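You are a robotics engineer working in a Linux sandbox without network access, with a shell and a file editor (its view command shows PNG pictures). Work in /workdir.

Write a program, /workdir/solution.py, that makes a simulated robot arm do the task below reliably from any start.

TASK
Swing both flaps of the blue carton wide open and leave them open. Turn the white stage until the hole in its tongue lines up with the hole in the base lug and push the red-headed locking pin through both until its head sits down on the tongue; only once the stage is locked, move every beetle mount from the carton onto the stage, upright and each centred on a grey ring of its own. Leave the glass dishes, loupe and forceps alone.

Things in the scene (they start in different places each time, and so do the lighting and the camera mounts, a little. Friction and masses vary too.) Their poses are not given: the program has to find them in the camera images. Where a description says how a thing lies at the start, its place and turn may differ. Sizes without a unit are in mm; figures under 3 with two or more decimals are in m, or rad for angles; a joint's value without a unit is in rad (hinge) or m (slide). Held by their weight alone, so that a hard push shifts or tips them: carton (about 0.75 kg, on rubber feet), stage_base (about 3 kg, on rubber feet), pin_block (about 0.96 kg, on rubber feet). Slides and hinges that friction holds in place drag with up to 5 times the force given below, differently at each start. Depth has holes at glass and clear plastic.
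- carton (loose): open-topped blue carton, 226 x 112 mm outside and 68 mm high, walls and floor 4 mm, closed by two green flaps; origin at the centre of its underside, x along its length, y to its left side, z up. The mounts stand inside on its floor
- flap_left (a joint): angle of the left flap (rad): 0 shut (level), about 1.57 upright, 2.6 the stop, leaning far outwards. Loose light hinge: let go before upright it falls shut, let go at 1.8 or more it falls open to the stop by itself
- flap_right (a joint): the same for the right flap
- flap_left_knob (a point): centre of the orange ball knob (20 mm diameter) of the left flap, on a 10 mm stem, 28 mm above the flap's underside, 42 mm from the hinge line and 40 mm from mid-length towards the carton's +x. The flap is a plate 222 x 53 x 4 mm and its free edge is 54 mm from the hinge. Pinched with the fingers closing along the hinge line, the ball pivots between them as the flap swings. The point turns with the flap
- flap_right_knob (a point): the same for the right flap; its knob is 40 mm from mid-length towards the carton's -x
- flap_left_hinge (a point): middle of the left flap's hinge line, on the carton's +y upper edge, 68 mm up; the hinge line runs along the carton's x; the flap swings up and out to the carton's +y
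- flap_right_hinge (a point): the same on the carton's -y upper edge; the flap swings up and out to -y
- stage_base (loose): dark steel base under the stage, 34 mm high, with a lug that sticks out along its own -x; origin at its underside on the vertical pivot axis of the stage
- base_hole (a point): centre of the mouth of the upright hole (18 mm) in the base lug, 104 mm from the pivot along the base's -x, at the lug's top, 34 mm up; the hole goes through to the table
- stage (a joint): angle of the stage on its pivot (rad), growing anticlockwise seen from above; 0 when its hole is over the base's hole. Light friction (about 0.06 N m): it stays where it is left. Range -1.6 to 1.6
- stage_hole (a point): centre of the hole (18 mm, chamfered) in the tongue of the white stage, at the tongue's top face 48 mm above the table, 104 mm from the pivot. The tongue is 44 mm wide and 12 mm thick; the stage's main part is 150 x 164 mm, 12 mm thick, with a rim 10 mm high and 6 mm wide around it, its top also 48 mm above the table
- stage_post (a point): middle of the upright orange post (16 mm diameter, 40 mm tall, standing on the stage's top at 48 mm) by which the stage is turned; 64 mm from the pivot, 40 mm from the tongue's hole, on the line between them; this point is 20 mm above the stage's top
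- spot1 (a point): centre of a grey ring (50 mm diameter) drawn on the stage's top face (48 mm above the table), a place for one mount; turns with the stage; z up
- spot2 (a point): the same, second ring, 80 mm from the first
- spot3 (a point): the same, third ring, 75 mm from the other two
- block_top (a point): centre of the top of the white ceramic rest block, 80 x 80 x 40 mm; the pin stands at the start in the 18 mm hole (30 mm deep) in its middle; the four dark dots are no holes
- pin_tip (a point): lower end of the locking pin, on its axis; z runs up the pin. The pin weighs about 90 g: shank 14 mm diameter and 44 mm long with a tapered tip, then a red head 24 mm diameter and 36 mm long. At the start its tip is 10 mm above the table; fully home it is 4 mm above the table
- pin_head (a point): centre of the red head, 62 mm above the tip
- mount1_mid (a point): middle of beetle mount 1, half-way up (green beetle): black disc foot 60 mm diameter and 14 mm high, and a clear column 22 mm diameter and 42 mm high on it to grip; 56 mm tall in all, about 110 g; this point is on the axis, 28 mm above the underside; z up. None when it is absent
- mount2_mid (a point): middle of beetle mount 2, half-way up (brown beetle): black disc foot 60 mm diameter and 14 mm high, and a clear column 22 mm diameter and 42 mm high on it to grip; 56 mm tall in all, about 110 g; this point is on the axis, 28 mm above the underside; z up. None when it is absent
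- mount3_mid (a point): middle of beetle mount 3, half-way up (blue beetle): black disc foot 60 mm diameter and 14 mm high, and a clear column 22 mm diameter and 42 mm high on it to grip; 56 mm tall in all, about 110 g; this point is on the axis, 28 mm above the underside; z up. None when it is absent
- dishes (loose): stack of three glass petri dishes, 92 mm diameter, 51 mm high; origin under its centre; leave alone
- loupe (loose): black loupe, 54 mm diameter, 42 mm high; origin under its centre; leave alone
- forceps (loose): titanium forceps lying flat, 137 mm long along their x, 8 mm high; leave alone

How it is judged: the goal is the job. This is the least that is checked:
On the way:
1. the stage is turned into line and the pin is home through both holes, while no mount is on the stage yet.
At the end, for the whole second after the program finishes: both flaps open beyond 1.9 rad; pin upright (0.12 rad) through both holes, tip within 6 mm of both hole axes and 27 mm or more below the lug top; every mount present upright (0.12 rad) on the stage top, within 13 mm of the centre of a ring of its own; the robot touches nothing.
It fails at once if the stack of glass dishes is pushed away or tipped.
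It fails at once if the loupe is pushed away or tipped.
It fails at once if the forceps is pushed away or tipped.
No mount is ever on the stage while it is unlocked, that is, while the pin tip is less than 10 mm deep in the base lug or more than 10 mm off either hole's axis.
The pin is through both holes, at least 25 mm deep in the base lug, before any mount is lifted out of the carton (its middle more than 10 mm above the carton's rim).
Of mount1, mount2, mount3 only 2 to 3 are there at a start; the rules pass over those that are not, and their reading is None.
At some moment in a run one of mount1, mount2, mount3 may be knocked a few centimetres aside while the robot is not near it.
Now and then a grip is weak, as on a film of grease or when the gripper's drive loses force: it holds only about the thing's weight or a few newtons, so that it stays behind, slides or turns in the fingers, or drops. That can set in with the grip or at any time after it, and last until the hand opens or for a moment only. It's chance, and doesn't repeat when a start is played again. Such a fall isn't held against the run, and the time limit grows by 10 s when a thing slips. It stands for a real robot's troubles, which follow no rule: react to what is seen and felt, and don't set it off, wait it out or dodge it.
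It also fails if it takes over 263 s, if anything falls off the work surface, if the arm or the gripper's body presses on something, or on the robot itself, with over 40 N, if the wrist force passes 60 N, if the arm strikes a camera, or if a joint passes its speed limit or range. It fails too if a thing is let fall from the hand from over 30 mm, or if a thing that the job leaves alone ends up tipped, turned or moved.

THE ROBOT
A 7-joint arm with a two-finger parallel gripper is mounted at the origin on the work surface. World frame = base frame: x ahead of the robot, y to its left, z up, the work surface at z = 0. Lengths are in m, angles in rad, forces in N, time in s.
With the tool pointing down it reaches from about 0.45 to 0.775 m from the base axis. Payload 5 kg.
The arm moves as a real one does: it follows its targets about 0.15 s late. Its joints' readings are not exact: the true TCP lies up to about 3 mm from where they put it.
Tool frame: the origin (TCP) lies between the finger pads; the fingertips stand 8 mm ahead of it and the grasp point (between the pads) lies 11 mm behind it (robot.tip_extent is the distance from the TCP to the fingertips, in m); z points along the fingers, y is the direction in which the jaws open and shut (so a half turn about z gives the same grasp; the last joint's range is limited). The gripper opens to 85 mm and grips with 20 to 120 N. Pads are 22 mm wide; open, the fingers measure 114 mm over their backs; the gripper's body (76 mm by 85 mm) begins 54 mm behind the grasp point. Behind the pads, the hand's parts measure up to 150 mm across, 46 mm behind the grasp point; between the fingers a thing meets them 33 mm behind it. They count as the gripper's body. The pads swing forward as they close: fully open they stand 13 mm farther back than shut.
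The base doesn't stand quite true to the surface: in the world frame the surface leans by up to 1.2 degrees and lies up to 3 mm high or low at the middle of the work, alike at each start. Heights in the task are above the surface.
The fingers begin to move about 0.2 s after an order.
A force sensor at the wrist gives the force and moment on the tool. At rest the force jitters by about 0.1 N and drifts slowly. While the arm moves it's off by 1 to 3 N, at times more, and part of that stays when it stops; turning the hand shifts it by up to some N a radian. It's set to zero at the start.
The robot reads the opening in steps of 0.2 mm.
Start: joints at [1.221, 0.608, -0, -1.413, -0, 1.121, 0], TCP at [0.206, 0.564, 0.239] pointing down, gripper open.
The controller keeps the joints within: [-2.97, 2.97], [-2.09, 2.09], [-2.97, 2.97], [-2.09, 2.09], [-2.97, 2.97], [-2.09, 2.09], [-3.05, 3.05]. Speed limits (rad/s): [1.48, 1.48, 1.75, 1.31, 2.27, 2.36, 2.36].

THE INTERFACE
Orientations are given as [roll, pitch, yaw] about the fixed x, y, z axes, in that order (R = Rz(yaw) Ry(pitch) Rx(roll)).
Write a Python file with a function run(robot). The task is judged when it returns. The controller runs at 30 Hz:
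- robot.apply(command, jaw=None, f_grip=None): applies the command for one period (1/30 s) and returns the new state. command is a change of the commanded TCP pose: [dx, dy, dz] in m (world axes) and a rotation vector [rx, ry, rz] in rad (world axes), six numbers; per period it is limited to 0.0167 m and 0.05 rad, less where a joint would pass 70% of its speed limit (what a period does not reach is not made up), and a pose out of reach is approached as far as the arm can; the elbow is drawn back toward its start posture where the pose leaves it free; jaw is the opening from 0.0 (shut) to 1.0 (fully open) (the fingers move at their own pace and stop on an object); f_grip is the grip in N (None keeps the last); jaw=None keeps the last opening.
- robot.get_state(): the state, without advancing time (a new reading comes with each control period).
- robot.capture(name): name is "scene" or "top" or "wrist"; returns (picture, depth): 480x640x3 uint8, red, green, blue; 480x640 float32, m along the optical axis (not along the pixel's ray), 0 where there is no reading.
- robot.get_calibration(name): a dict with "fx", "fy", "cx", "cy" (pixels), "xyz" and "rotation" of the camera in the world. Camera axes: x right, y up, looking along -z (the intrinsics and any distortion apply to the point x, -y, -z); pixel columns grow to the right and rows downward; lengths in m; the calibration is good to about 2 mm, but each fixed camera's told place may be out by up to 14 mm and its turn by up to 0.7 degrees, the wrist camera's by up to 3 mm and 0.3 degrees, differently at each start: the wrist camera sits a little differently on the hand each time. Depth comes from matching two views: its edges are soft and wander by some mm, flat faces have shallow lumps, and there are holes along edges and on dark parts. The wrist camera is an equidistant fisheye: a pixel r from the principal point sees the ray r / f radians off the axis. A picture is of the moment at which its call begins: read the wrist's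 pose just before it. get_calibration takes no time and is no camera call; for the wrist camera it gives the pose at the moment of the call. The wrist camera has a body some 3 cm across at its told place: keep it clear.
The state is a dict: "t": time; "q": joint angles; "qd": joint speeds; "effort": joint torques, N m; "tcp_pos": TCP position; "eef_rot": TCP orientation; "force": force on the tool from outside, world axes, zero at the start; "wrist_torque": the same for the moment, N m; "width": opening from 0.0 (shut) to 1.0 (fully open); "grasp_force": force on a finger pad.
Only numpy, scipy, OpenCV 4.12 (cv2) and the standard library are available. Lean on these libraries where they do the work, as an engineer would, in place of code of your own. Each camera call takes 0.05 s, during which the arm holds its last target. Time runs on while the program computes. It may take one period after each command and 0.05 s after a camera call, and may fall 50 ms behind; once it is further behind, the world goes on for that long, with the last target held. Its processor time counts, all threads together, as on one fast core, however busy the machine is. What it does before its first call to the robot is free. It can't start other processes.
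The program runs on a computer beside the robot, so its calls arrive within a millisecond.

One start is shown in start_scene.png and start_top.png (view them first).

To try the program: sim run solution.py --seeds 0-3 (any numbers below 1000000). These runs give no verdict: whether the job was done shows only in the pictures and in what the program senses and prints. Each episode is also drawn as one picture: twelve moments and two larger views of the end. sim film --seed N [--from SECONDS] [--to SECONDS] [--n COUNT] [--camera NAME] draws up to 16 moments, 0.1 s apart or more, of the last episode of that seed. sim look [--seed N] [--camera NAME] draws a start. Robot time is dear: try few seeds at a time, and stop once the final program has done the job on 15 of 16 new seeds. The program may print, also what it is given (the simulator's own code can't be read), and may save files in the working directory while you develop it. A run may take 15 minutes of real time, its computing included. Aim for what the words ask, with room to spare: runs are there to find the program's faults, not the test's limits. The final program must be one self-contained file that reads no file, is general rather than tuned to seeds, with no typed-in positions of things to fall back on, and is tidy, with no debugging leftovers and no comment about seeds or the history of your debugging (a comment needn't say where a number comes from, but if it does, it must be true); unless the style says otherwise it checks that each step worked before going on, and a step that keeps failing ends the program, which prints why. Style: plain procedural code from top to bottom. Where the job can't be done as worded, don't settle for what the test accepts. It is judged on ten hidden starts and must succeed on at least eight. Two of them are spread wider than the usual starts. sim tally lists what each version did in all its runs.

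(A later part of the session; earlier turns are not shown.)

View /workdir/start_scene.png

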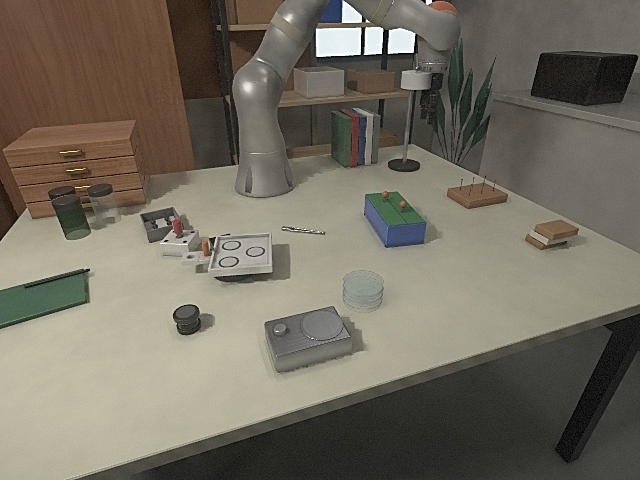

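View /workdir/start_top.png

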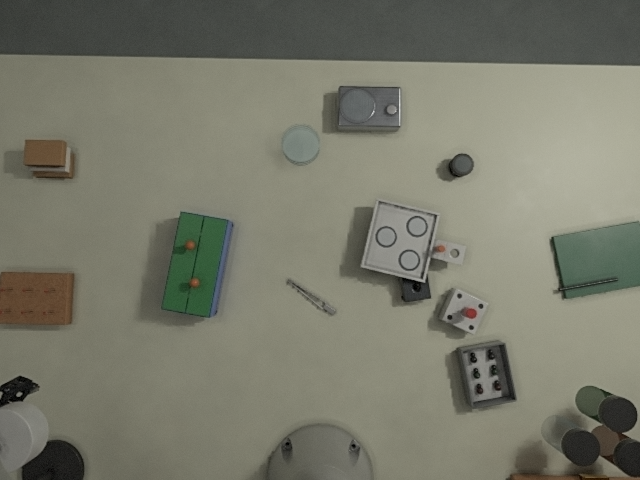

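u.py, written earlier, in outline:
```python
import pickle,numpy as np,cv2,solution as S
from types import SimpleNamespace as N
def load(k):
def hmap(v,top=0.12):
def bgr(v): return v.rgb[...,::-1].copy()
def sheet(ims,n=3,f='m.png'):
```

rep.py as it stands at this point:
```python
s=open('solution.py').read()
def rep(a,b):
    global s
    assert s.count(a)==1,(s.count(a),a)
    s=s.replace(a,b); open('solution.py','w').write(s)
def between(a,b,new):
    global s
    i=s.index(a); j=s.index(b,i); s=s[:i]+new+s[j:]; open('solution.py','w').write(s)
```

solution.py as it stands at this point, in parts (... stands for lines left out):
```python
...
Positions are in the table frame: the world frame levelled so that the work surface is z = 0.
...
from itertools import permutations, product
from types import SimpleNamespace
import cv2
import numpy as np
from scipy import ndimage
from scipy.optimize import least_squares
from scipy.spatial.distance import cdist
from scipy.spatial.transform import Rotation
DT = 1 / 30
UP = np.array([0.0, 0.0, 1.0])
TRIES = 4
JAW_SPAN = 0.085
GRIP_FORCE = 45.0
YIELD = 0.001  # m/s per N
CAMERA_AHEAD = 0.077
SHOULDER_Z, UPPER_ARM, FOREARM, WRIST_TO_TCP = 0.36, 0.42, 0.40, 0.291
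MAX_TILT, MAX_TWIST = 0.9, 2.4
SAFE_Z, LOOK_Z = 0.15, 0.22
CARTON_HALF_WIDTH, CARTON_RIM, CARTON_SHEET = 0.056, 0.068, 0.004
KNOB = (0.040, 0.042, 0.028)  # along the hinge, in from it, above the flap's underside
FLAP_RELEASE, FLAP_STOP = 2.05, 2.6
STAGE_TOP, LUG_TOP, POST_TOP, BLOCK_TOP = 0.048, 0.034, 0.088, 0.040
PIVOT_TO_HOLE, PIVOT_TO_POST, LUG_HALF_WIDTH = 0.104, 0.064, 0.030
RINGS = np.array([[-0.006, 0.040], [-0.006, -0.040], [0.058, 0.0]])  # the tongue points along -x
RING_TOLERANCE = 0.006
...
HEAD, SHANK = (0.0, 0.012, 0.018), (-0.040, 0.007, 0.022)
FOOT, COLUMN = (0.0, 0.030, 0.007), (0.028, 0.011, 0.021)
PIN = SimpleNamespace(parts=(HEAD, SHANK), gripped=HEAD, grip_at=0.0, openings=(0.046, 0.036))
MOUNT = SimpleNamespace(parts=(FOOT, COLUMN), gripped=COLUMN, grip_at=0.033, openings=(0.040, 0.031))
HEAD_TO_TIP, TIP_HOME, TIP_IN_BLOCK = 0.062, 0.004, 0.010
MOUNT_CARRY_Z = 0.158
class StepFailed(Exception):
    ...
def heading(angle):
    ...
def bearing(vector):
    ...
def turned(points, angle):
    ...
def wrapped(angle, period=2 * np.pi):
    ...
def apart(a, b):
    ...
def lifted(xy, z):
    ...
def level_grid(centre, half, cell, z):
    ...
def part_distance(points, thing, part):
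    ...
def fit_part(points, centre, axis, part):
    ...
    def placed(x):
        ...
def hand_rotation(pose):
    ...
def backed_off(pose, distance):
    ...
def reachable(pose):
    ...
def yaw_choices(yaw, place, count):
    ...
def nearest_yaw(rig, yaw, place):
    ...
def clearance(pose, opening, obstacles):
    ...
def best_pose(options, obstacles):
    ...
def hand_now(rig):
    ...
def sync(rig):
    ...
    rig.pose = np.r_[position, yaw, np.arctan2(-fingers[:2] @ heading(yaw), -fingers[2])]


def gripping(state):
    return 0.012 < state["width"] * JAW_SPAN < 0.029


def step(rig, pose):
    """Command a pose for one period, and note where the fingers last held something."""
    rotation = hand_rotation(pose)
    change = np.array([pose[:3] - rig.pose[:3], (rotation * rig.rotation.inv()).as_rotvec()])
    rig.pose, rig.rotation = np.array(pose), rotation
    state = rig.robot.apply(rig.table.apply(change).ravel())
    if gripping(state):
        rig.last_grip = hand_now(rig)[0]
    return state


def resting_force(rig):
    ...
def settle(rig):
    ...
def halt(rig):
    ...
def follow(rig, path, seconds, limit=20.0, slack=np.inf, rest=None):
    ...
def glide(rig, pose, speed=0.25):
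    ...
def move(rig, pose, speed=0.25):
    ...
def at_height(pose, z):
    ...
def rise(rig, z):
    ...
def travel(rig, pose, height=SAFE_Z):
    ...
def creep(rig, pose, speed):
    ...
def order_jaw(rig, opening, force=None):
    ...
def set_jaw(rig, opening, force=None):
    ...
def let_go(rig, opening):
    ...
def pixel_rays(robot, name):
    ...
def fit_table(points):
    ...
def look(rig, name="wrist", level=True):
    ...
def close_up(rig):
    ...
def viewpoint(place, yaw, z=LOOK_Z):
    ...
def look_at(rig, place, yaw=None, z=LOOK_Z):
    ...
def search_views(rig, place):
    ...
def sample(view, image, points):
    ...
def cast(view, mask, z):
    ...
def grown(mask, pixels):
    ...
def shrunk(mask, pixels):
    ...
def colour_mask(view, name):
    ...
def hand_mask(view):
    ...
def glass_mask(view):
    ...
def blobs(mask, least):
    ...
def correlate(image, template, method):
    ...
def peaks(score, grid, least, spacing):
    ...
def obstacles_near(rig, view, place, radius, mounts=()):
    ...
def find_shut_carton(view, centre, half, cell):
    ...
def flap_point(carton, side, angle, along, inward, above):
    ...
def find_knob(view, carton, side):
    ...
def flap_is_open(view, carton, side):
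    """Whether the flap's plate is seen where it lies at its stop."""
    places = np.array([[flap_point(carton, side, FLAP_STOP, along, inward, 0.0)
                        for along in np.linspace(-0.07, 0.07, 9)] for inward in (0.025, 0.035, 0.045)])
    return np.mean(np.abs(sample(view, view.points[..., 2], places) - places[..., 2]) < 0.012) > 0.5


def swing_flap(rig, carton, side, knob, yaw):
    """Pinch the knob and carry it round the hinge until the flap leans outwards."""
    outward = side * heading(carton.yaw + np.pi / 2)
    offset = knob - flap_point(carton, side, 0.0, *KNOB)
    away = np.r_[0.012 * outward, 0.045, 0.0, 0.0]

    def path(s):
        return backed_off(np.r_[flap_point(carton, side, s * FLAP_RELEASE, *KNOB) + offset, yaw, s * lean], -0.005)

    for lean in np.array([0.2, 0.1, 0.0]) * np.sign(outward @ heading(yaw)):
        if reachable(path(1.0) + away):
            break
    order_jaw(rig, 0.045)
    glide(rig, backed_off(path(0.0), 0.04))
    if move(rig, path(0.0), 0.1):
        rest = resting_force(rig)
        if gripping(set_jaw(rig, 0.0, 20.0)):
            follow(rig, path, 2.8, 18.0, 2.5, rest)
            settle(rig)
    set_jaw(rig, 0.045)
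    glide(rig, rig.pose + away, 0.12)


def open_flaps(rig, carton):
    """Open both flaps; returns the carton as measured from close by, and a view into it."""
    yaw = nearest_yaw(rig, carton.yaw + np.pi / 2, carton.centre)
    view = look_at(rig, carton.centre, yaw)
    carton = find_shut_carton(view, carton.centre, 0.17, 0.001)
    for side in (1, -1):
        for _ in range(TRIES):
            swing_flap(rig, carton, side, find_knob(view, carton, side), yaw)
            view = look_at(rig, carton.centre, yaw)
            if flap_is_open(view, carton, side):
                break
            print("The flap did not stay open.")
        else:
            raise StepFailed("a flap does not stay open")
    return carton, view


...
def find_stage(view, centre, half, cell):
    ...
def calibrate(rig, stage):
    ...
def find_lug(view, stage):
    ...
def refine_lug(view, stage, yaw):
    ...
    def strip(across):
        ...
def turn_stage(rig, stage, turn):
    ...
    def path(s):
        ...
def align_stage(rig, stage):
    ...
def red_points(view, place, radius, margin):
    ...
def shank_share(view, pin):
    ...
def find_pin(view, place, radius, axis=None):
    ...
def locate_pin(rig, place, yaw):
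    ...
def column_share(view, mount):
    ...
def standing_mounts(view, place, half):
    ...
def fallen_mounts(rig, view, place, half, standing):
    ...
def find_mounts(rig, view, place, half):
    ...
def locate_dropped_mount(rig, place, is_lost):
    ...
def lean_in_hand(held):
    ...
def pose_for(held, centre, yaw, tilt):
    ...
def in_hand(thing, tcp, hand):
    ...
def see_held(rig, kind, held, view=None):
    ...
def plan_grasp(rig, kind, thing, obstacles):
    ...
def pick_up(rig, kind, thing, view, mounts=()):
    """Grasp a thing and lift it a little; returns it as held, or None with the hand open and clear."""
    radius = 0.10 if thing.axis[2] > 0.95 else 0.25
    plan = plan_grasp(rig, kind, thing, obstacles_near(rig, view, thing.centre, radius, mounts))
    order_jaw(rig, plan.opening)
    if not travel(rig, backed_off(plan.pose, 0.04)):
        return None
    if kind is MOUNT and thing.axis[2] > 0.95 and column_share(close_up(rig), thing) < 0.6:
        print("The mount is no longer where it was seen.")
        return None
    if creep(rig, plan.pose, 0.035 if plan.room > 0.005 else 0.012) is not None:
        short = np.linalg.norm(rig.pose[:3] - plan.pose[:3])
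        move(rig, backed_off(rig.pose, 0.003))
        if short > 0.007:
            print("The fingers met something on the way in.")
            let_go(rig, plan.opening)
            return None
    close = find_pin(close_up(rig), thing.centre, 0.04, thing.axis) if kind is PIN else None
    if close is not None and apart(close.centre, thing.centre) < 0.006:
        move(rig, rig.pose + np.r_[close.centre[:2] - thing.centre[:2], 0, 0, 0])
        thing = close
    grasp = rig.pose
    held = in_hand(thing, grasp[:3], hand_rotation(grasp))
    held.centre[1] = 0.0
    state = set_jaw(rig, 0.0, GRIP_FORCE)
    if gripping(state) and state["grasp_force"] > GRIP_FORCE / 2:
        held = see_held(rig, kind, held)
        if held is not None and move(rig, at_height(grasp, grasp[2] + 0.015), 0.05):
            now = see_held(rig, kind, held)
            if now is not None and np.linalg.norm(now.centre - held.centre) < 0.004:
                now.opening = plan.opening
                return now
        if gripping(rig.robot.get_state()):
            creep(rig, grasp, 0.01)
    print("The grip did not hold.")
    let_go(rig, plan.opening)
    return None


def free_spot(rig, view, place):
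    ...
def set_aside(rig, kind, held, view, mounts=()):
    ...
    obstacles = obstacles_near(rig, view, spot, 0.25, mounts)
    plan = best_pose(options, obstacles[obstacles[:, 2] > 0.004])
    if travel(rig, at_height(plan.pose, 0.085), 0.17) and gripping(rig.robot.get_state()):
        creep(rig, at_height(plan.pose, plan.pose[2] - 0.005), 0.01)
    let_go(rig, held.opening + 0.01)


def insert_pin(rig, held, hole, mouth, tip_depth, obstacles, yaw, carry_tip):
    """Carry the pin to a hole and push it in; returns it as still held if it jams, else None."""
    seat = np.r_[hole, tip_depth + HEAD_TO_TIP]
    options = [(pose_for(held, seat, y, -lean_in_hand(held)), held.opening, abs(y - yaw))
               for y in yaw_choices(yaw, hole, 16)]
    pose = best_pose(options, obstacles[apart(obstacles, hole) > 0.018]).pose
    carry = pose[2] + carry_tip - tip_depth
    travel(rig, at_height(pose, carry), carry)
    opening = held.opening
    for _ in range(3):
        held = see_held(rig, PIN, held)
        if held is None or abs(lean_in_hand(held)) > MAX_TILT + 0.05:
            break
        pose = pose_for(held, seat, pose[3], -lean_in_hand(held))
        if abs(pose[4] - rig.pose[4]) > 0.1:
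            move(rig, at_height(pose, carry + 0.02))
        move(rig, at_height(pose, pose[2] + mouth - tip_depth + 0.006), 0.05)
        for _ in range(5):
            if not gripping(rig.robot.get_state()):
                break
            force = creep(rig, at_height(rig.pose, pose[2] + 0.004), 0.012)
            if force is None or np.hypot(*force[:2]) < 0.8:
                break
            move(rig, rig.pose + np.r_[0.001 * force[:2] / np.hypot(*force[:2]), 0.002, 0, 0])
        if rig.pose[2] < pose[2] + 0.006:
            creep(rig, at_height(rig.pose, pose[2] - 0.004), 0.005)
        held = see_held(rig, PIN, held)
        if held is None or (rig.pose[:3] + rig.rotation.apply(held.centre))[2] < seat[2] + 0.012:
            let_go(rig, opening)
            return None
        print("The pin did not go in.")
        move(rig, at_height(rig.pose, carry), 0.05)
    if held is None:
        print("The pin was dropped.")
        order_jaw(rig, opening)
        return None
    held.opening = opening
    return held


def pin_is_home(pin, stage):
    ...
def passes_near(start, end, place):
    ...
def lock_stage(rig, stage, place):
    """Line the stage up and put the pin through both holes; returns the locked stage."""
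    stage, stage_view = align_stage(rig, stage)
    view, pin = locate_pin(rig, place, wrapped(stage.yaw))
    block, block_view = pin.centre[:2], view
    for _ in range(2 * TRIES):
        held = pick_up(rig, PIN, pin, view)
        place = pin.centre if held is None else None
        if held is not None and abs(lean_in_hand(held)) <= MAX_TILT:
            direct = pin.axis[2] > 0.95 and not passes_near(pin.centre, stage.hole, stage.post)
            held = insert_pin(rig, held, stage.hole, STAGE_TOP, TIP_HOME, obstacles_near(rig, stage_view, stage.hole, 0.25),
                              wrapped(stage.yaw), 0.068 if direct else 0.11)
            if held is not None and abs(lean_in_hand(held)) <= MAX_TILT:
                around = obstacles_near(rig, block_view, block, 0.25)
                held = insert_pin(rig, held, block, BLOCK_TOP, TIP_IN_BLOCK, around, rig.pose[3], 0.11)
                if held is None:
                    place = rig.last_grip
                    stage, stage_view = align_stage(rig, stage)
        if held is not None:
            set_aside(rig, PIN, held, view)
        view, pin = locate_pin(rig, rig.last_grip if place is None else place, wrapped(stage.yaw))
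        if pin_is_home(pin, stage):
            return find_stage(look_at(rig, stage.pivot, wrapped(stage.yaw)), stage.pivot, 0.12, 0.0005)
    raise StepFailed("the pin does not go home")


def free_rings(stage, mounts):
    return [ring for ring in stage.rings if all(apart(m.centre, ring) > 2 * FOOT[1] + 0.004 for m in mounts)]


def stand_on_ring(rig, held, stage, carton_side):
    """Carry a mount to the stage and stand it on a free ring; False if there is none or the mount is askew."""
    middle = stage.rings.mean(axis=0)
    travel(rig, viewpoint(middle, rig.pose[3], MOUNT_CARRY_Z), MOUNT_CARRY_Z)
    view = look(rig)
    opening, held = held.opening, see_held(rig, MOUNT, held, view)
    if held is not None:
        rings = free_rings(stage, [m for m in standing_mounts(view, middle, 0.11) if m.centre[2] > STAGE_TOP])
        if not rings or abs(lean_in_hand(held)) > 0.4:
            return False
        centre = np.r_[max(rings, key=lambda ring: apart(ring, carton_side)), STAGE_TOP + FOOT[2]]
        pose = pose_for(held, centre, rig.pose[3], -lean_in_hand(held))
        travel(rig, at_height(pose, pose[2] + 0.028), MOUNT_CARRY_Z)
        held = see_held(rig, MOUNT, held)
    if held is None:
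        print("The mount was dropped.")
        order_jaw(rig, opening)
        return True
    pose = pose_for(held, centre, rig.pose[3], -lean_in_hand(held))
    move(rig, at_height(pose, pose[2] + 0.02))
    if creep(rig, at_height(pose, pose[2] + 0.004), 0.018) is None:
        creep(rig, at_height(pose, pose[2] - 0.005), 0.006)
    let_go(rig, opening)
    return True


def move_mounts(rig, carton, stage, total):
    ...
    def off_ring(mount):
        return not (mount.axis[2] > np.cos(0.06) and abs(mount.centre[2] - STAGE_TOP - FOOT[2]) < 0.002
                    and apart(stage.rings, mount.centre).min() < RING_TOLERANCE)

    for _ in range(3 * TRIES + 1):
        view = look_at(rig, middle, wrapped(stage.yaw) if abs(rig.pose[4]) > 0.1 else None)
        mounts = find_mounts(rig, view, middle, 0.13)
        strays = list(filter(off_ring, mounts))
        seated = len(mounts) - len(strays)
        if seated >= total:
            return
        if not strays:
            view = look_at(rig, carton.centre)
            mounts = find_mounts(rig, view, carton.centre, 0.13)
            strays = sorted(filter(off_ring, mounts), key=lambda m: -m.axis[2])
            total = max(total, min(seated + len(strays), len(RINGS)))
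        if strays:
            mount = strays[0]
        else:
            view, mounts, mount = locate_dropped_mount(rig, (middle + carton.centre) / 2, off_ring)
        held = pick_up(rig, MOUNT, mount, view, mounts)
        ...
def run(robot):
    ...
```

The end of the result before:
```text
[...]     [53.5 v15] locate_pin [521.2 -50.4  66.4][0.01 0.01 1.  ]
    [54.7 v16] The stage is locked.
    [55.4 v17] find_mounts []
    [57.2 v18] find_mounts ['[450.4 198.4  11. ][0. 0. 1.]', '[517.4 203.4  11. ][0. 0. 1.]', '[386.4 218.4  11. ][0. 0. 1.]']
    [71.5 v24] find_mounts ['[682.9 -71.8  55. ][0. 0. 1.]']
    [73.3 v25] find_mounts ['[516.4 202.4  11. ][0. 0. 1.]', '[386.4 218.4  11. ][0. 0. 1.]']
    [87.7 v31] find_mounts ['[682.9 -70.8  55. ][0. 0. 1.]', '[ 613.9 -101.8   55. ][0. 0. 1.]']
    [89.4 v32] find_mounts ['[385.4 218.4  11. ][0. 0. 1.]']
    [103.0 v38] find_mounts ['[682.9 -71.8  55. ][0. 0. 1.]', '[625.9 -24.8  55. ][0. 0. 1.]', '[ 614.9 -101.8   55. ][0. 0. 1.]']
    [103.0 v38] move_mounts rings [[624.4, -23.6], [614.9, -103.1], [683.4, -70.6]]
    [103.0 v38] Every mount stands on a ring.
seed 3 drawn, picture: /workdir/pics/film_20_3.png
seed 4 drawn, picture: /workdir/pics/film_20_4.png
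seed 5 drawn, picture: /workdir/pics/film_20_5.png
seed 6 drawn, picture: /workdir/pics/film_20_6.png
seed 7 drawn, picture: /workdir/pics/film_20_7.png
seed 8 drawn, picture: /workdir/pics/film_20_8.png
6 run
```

```bash
cd /workdir; sim film --seed 7 --from 82.2 --to 83.55 --n 12 --camera wrist; sed -n '/seed 7:/,/seed 8:/p' out.txt | tail -12; ls d;python3 -c "
from u import *
for k,a,b in (('ebdc',42.5,45),('a320',39,42)):
  l,v=load(k)
  for r in l[(l[:,0]>a)&(l[:,0]<b)][::3]: print(r[[0,3,4,5,6,7,8]].round(3))
"
```

```text
picture: /workdir/pics/part_0_7.png
    [61.9 v20] see_held [-0.3 -0.  32. ][ 0.01  0.   -1.  ] F=44
    [62.6 v21] see_held [-0.3 -0.  32.2][ 0.01  0.   -1.  ] F=44
    [65.5 v22] see_held [-0.1 -0.  33.2][ 0.  0. -1.] F=44
    [67.3 v23] see_held [-0.4 -0.  33.1][ 0.01  0.   -1.  ] F=44
    [69.8 v23] creep [-1.7 -0.2  8.3] short 5.9
    [72.0 v24] find_mounts ['[ 537.7 -159.9   55. ][0. 0. 1.]']
    [74.1 v25] find_mounts ['[504.9 281.5  11. ][0. 0. 1.]']
    [74.2 v25] best_pose [0.5049 0.2815 0.044  1.3896 0.    ] open 0.04 room 0.0117
    [78.8 v27] see_held [ 0.3 -0.  32.2][-0.01  0.   -1.  ] F=44
    [79.6 v28] see_held [-0.3 -0.  31.9][ 0.01  0.   -1.  ] F=17
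    [82.5 v29] see_held [-0.2 -0.  33. ][ 0.01  0.   -1.  ] F=17
seed 8: ran (104.41 s, 0.79 s of it while the program computed)
0ff6_000.pkl
0ff6_015.pkl
0ff6_030.pkl
1d91_000.pkl
1d91_015.pkl
1d91_030.pkl
2fe9_000.pkl
2fe9_015.pkl
2fe9_030.pkl
650d_000.pkl
650d_015.pkl
650d_030.pkl
a2bf_000.pkl
a2bf_015.pkl
a2bf_030.pkl
a320_000.pkl
a320_015.pkl
a320_030.pkl
ebdc_000.pkl
ebdc_015.pkl
ebdc_030.pkl
p_scene.png
p_top.png
p_top2.png
p_w1.png
p_w2.png
p_w3.png
p_w4.png
p_wrist.png
probe.pkl
[42.508  0.078  0.042 -0.822 -0.002 45.918  0.   ]
[42.608  0.074 -0.352 -0.297  0.181 45.918  0.   ]
[42.708  0.071 -0.15  -0.472  0.001 45.918  0.   ]
[42.808  0.068  0.452 -0.423 -0.477 45.918  0.   ]
[42.958  0.067  0.35  -0.015 -0.222 45.918  0.   ]
[43.058  0.067 -0.123 -0.026 -0.293 45.918  0.   ]
[43.158  0.067 -0.071 -0.043  0.27  45.918  0.   ]
[43.258  0.067  0.14   0.01  -0.004 45.918  0.   ]
[43.358  0.067  0.018 -0.351  0.206 45.918  0.   ]
[43.458  0.067  0.018 -0.175  0.047 45.918  0.   ]
[43.558  0.067  0.078 -0.245  0.032 42.568  0.   ]
[43.658  0.067  0.059 -0.226  0.156 27.787  0.   ]
[43.758  0.067 -0.125  0.5    3.145 22.466 45.09 ]
[43.908  0.067 -0.063  0.434  2.765 22.466 45.11 ]
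[44.008  0.068 -0.002 -0.182 -1.893 22.663 33.195]
[44.108  0.072  0.249 -0.166 -1.954 22.86  29.218]
[44.208  0.078 -0.281 -0.146 -0.838 22.86  29.104]
[44.308  0.081  0.028 -0.196 -0.913 22.86  29.097]
[44.408  0.082  0.065 -0.121 -1.077 22.86  29.096]
[44.508  0.082  0.037 -0.222 -1.165 22.86  29.096]
[44.658  0.082  0.174 -0.37  -1.49  22.86  29.096]
[44.758  0.085  0.004 -0.639 -2.813 22.86  29.095]
[44.858  0.094  0.661 -0.146 -2.158 22.86  29.095]
[44.958  0.108 -0.51  -0.694 -0.773 22.86  29.096]
[39.017  0.066  0.45  -0.35  -0.128 45.918  0.   ]
[39.117  0.065  0.583 -0.447  0.484 45.918  0.   ]
[39.217  0.065 -0.097 -0.283  0.284 45.918  0.   ]
[39.317  0.065  0.318 -0.561  0.226 45.918  0.   ]
[39.417  0.065  0.222 -0.448 -0.15  45.918  0.   ]
[39.517  0.065  0.225 -0.186  0.18  45.918  0.   ]
[39.617  0.065  0.358 -0.207  0.104 45.918  0.   ]
[39.717  0.065  0.234 -0.396  0.025 37.641  0.   ]
[39.817  0.065 -0.757 -0.374  4.29  23.057 24.331]
[39.917  0.066 -0.243 -0.622  2.546 22.466 45.447]
[40.067  0.066 -0.028 -0.58  -0.491 23.255 17.319]
[40.167  0.067  0.94  -0.213 -1.634 23.452  8.459]
[40.267  0.072  0.538 -0.424 -1.454 23.452  7.155]
[40.367  0.077  0.005 -0.198  0.503 23.452  5.769]
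[40.467  0.08   0.026 -0.383 -0.115 23.452  7.746]
[40.567  0.08   0.359 -0.354 -0.382 23.255  8.196]
[40.667  0.08   0.404 -0.229 -0.829 23.255  8.198]
[40.817  0.08   0.26  -0.447 -0.673 23.255  8.201]
[40.917  0.08   0.217 -0.435  0.9   23.255  8.307]
[41.017  0.08   0.343 -0.539  0.881 23.255  8.541]
[41.117  0.079  0.134 -0.269  1.225 23.255  8.922]
[41.217  0.078  0.129 -0.1    0.746 23.255  9.333]
[41.317  0.077  0.31  -0.47   1.154 23.255  9.749]
[41.417  0.076  0.283 -0.074  1.012 23.255 10.164]
[41.517  0.075  0.4   -0.481  0.914 23.452  8.388]
[41.617  0.074  0.118 -0.401  0.978 23.452  8.281]
[41.717  0.073  0.148 -0.272  0.933 23.452  8.275]
[41.817  0.072  0.267 -0.285  1.122 23.452  8.274]
[41.917  0.071  0.36  -0.148  0.936 23.452  8.274]
```

View /workdir/pics/part_0_7.png

View /workdir/pics/film_20_7.png

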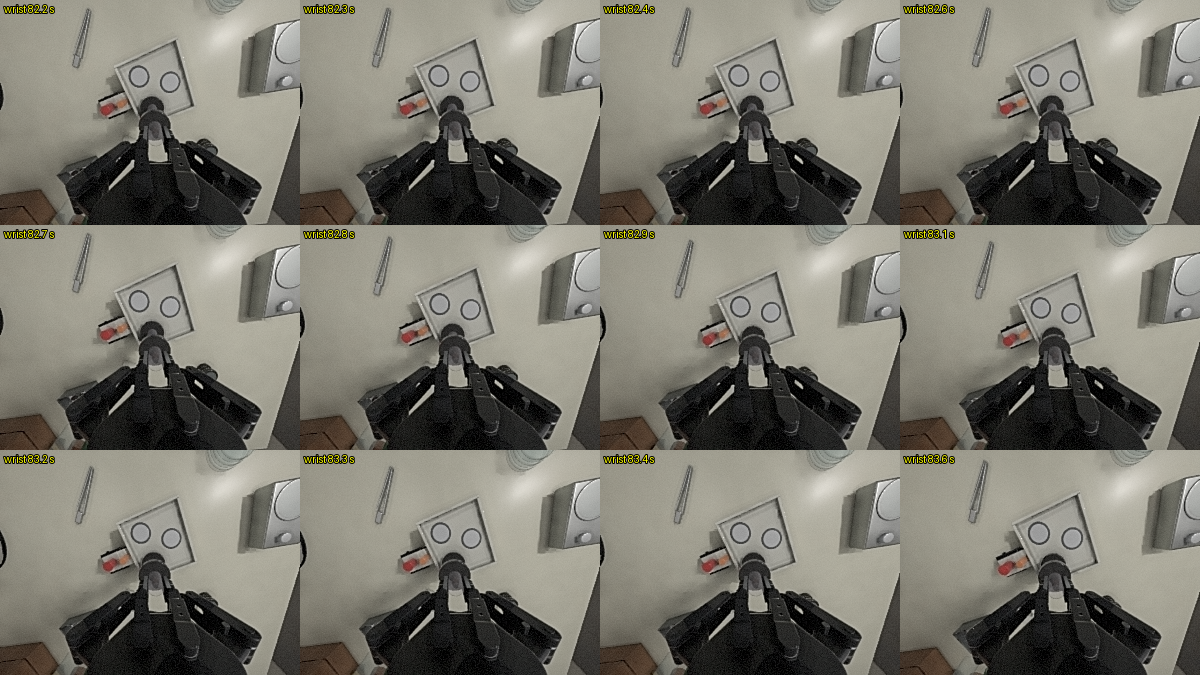

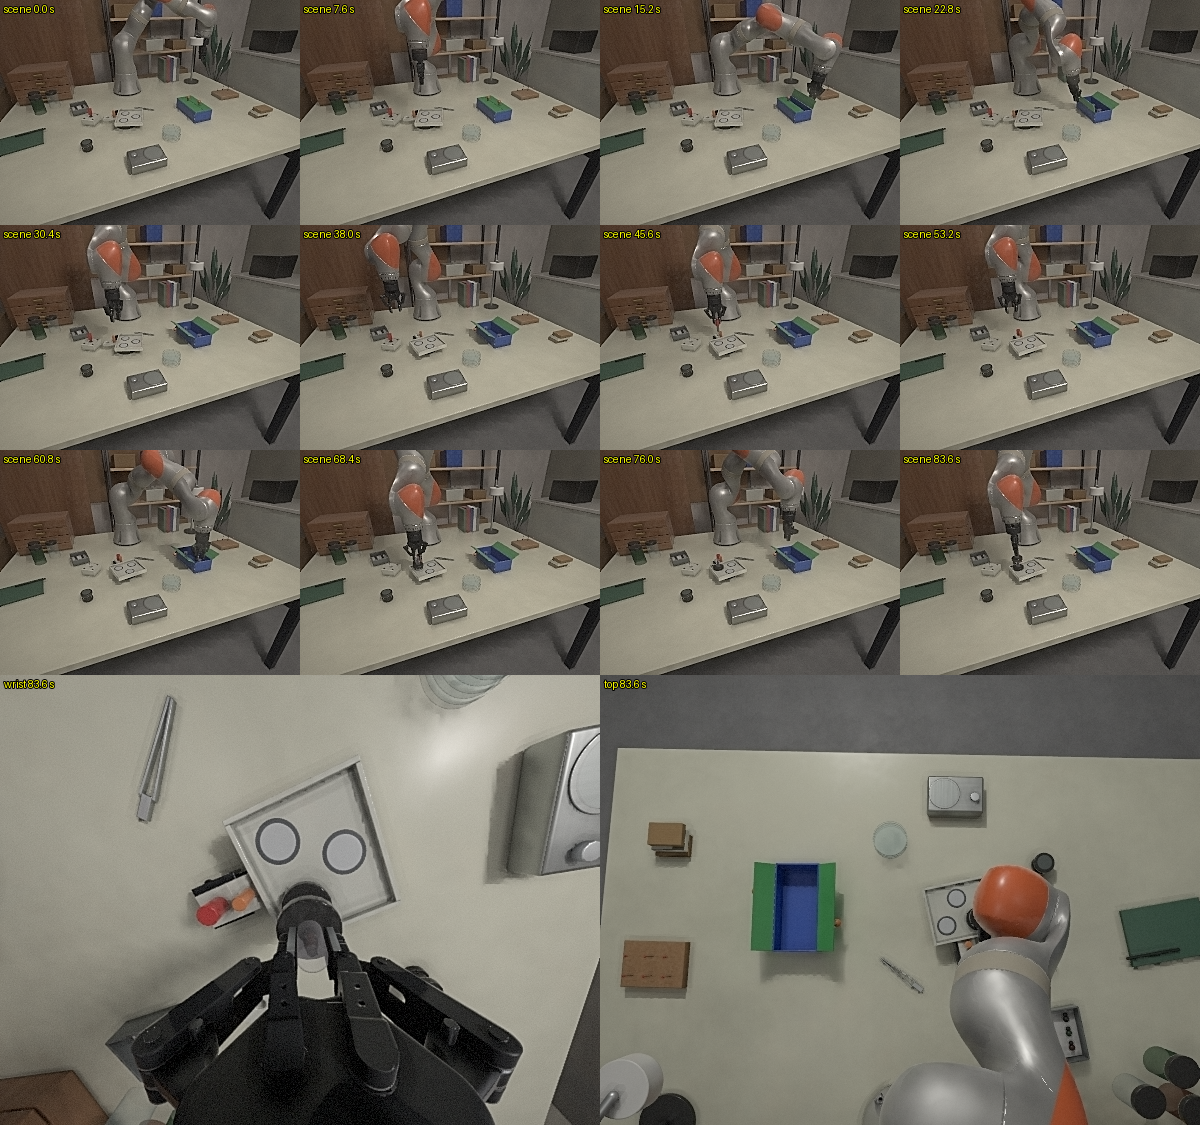

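```bash
cd /workdir; python3 - <<'E'
from rep import *
between('def free_rings','def stand_on_ring','''def ring_is_free(view, ring):
    """Whether bare stage is seen where a foot would stand; the hand and its load may hide some of it."""
    grid = level_grid(ring, 0.032, 0.002, STAGE_TOP)
    heights = view.points[..., 2]
    in_sight = ~grown(heights > STAGE_TOP + 0.06, 6)
    bare = in_sight & (np.abs(heights - STAGE_TOP) < 0.004)
    taken = in_sight & ((heights > STAGE_TOP + 0.012) | glass_mask(view))
    disc = apart(grid, ring) < 0.032
    return sample(view, bare, grid)[disc].mean() > 0.55 and sample(view, taken, grid)[disc].mean() < 0.01


''')
rep("viewpoint(middle, rig.pose[3], MOUNT_CARRY_Z)","viewpoint(middle - 0.025 * heading(rig.pose[3]), rig.pose[3], MOUNT_CARRY_Z)")
rep("rings = free_rings(stage, [m for m in standing_mounts(view, middle, 0.11) if m.centre[2] > STAGE_TOP])","rings = [ring for ring in stage.rings if ring_is_free(view, ring)]")
between('''    state = set_jaw(rig, 0.0, GRIP_FORCE)''','''        if gripping(rig.robot.get_state()):
            creep(rig, grasp''','''    if firm(set_jaw(rig, 0.0, GRIP_FORCE)):
        held = see_held(rig, kind, held)
        if held is not None and move(rig, at_height(grasp, grasp[2] + 0.015), 0.05):
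            now = see_held(rig, kind, held)
            if now is not None and np.linalg.norm(now.centre - held.centre) < 0.004 and firm(rig.robot.get_state()):
                now.opening = plan.opening
                return now
''')
rep('''def step(rig''','''def firm(state):
    return gripping(state) and state["grasp_force"] > 0.8 * GRIP_FORCE


def step(rig''')
E
cat > fault.py <<'E'
import json,os
cfg=json.load(open('/workdir/faults.json')) if os.path.exists('/workdir/faults.json') else []
st=dict(armed=None,left=0,n={})
def arm(name):
    f=getattr(S,name)
    def g(rig,*a,**k):
        st['n'][name]=st['n'].get(name,0)+1
        for c in cfg:
            if c[0]==name and c[1]==st['n'][name]: st['armed']=(robot.get_state()['tcp_pos'].copy(),np.random.default_rng().uniform(*c[2]))
        r=f(rig,*a,**k); st['armed']=None; return r
    setattr(S,name,g)
arm('insert_pin');arm('stand_on_ring');arm('swing_flap')
ap=R.apply
def apply(self,c,jaw=None,f_grip=None):
    if st['armed'] and np.linalg.norm(robot.get_state()['tcp_pos'][:2]-st['armed'][0][:2])>st['armed'][1]:
        st['armed']=None; st['left']=7; jaw=0.33; pr('INJECT drop',robot.get_state()['tcp_pos'])
    elif st['left']:
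        st['left']-=1
        if not st['left']: jaw=0.0
    return ap(self,c,jaw,f_grip)
R.apply=apply
E
cat > show.sh <<'E'
grep -v -E "see_held.*F=4[3-7]|creep.*short [3-5]\.|refine|drawn|printed" out.txt | sed 's/\[0. 0. 1.\]//g'
E
echo '[["insert_pin",1,[0.01,0.08]],["stand_on_ring",1,[0.02,0.15]]]' > faults.json
sim run dev.py --seeds 7-8 > out.txt; sh show.sh
```

```text
seed 7: ran (57.45 s, 0.68 s of it while the program computed)
  peaks (forces smoothed over 0.04 s; joint_speed as a share of its limit): {'wrist_N': 6.34, 'joint_speed': 0.7}
    key 25a3
    [25.8 v5] Both flaps are open; the carton holds 2 mounts.
    [38.9 v9] locate_pin [ 442.7 -306.1   72.5][0.   0.02 1.  ]
    [38.9 v9] best_pose [ 0.4427 -0.3061  0.0725  0.2086  0.    ] open 0.046 room 0.0237
    [43.9 v12] see_held [ 0.1 -0.1 -0.2][-0.01 -0.01 -1.  ] F=15
    [45.7 v12] The grip did not hold.
    [48.1 v13] locate_pin [ 440.4 -307.4   72.4][-0.03  0.02  1.  ]
    [48.1 v13] best_pose [ 0.4404 -0.3074  0.0724  0.2086  0.    ] open 0.046 room 0.0211
    [53.1 v16] best_pose [ 0.433  -0.1416  0.0657  0.2087 -0.    ] open 0.046 room 0.0115
    [53.9 v16] INJECT drop [ 0.4384 -0.2732  0.1232]
    [54.7 v16] see_held None F=0
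    [54.7 v16] The pin was dropped.
    [56.1 v17] locate_pin [ 464.1 -188.2   11.7][-0.95  0.33  0.01]
    [56.1 v17] Stopped: no pose of the hand is both within reach and clear of other things.
seed 8: ran (56.68 s, 0.79 s of it while the program computed)
  peaks (forces smoothed over 0.04 s; joint_speed as a share of its limit): {'wrist_N': 12.38, 'joint_speed': 0.69}
    key 0ff6
    [27.7 v5] Both flaps are open; the carton holds 3 mounts.
    [38.5 v9] locate_pin [ 496.3 -285.1   72.5][-0.    0.02  1.  ]
    [38.5 v9] best_pose [ 0.4963 -0.2851  0.0725 -0.1036  0.    ] open 0.046 room 0.0229
    [43.5 v12] best_pose [ 0.5219 -0.0537  0.0663 -0.1035 -0.    ] open 0.046 room 0.0114
    [44.2 v12] INJECT drop [ 0.494  -0.2593  0.1251]
    [45.3 v12] see_held None F=0
    [45.3 v12] The pin was dropped.
    [46.7 v13] locate_pin [ 529.6 -109.2   11.3][ 0.2   0.98 -0.01]
    [46.8 v13] best_pose [ 0.5296 -0.1092  0.0173  1.3669  0.    ] open 0.036 room -0.0020
    [54.5 v15] see_held [-0.2 -0.3 12.2][1.   0.02 0.01] F=41
    [55.3 v16] see_held [ 0.1  0.1 12.3][ 1. -0.  0.] F=39
    [55.4 v16] Stopped: no pose of the hand is both within reach and clear of other things.
2 run
```

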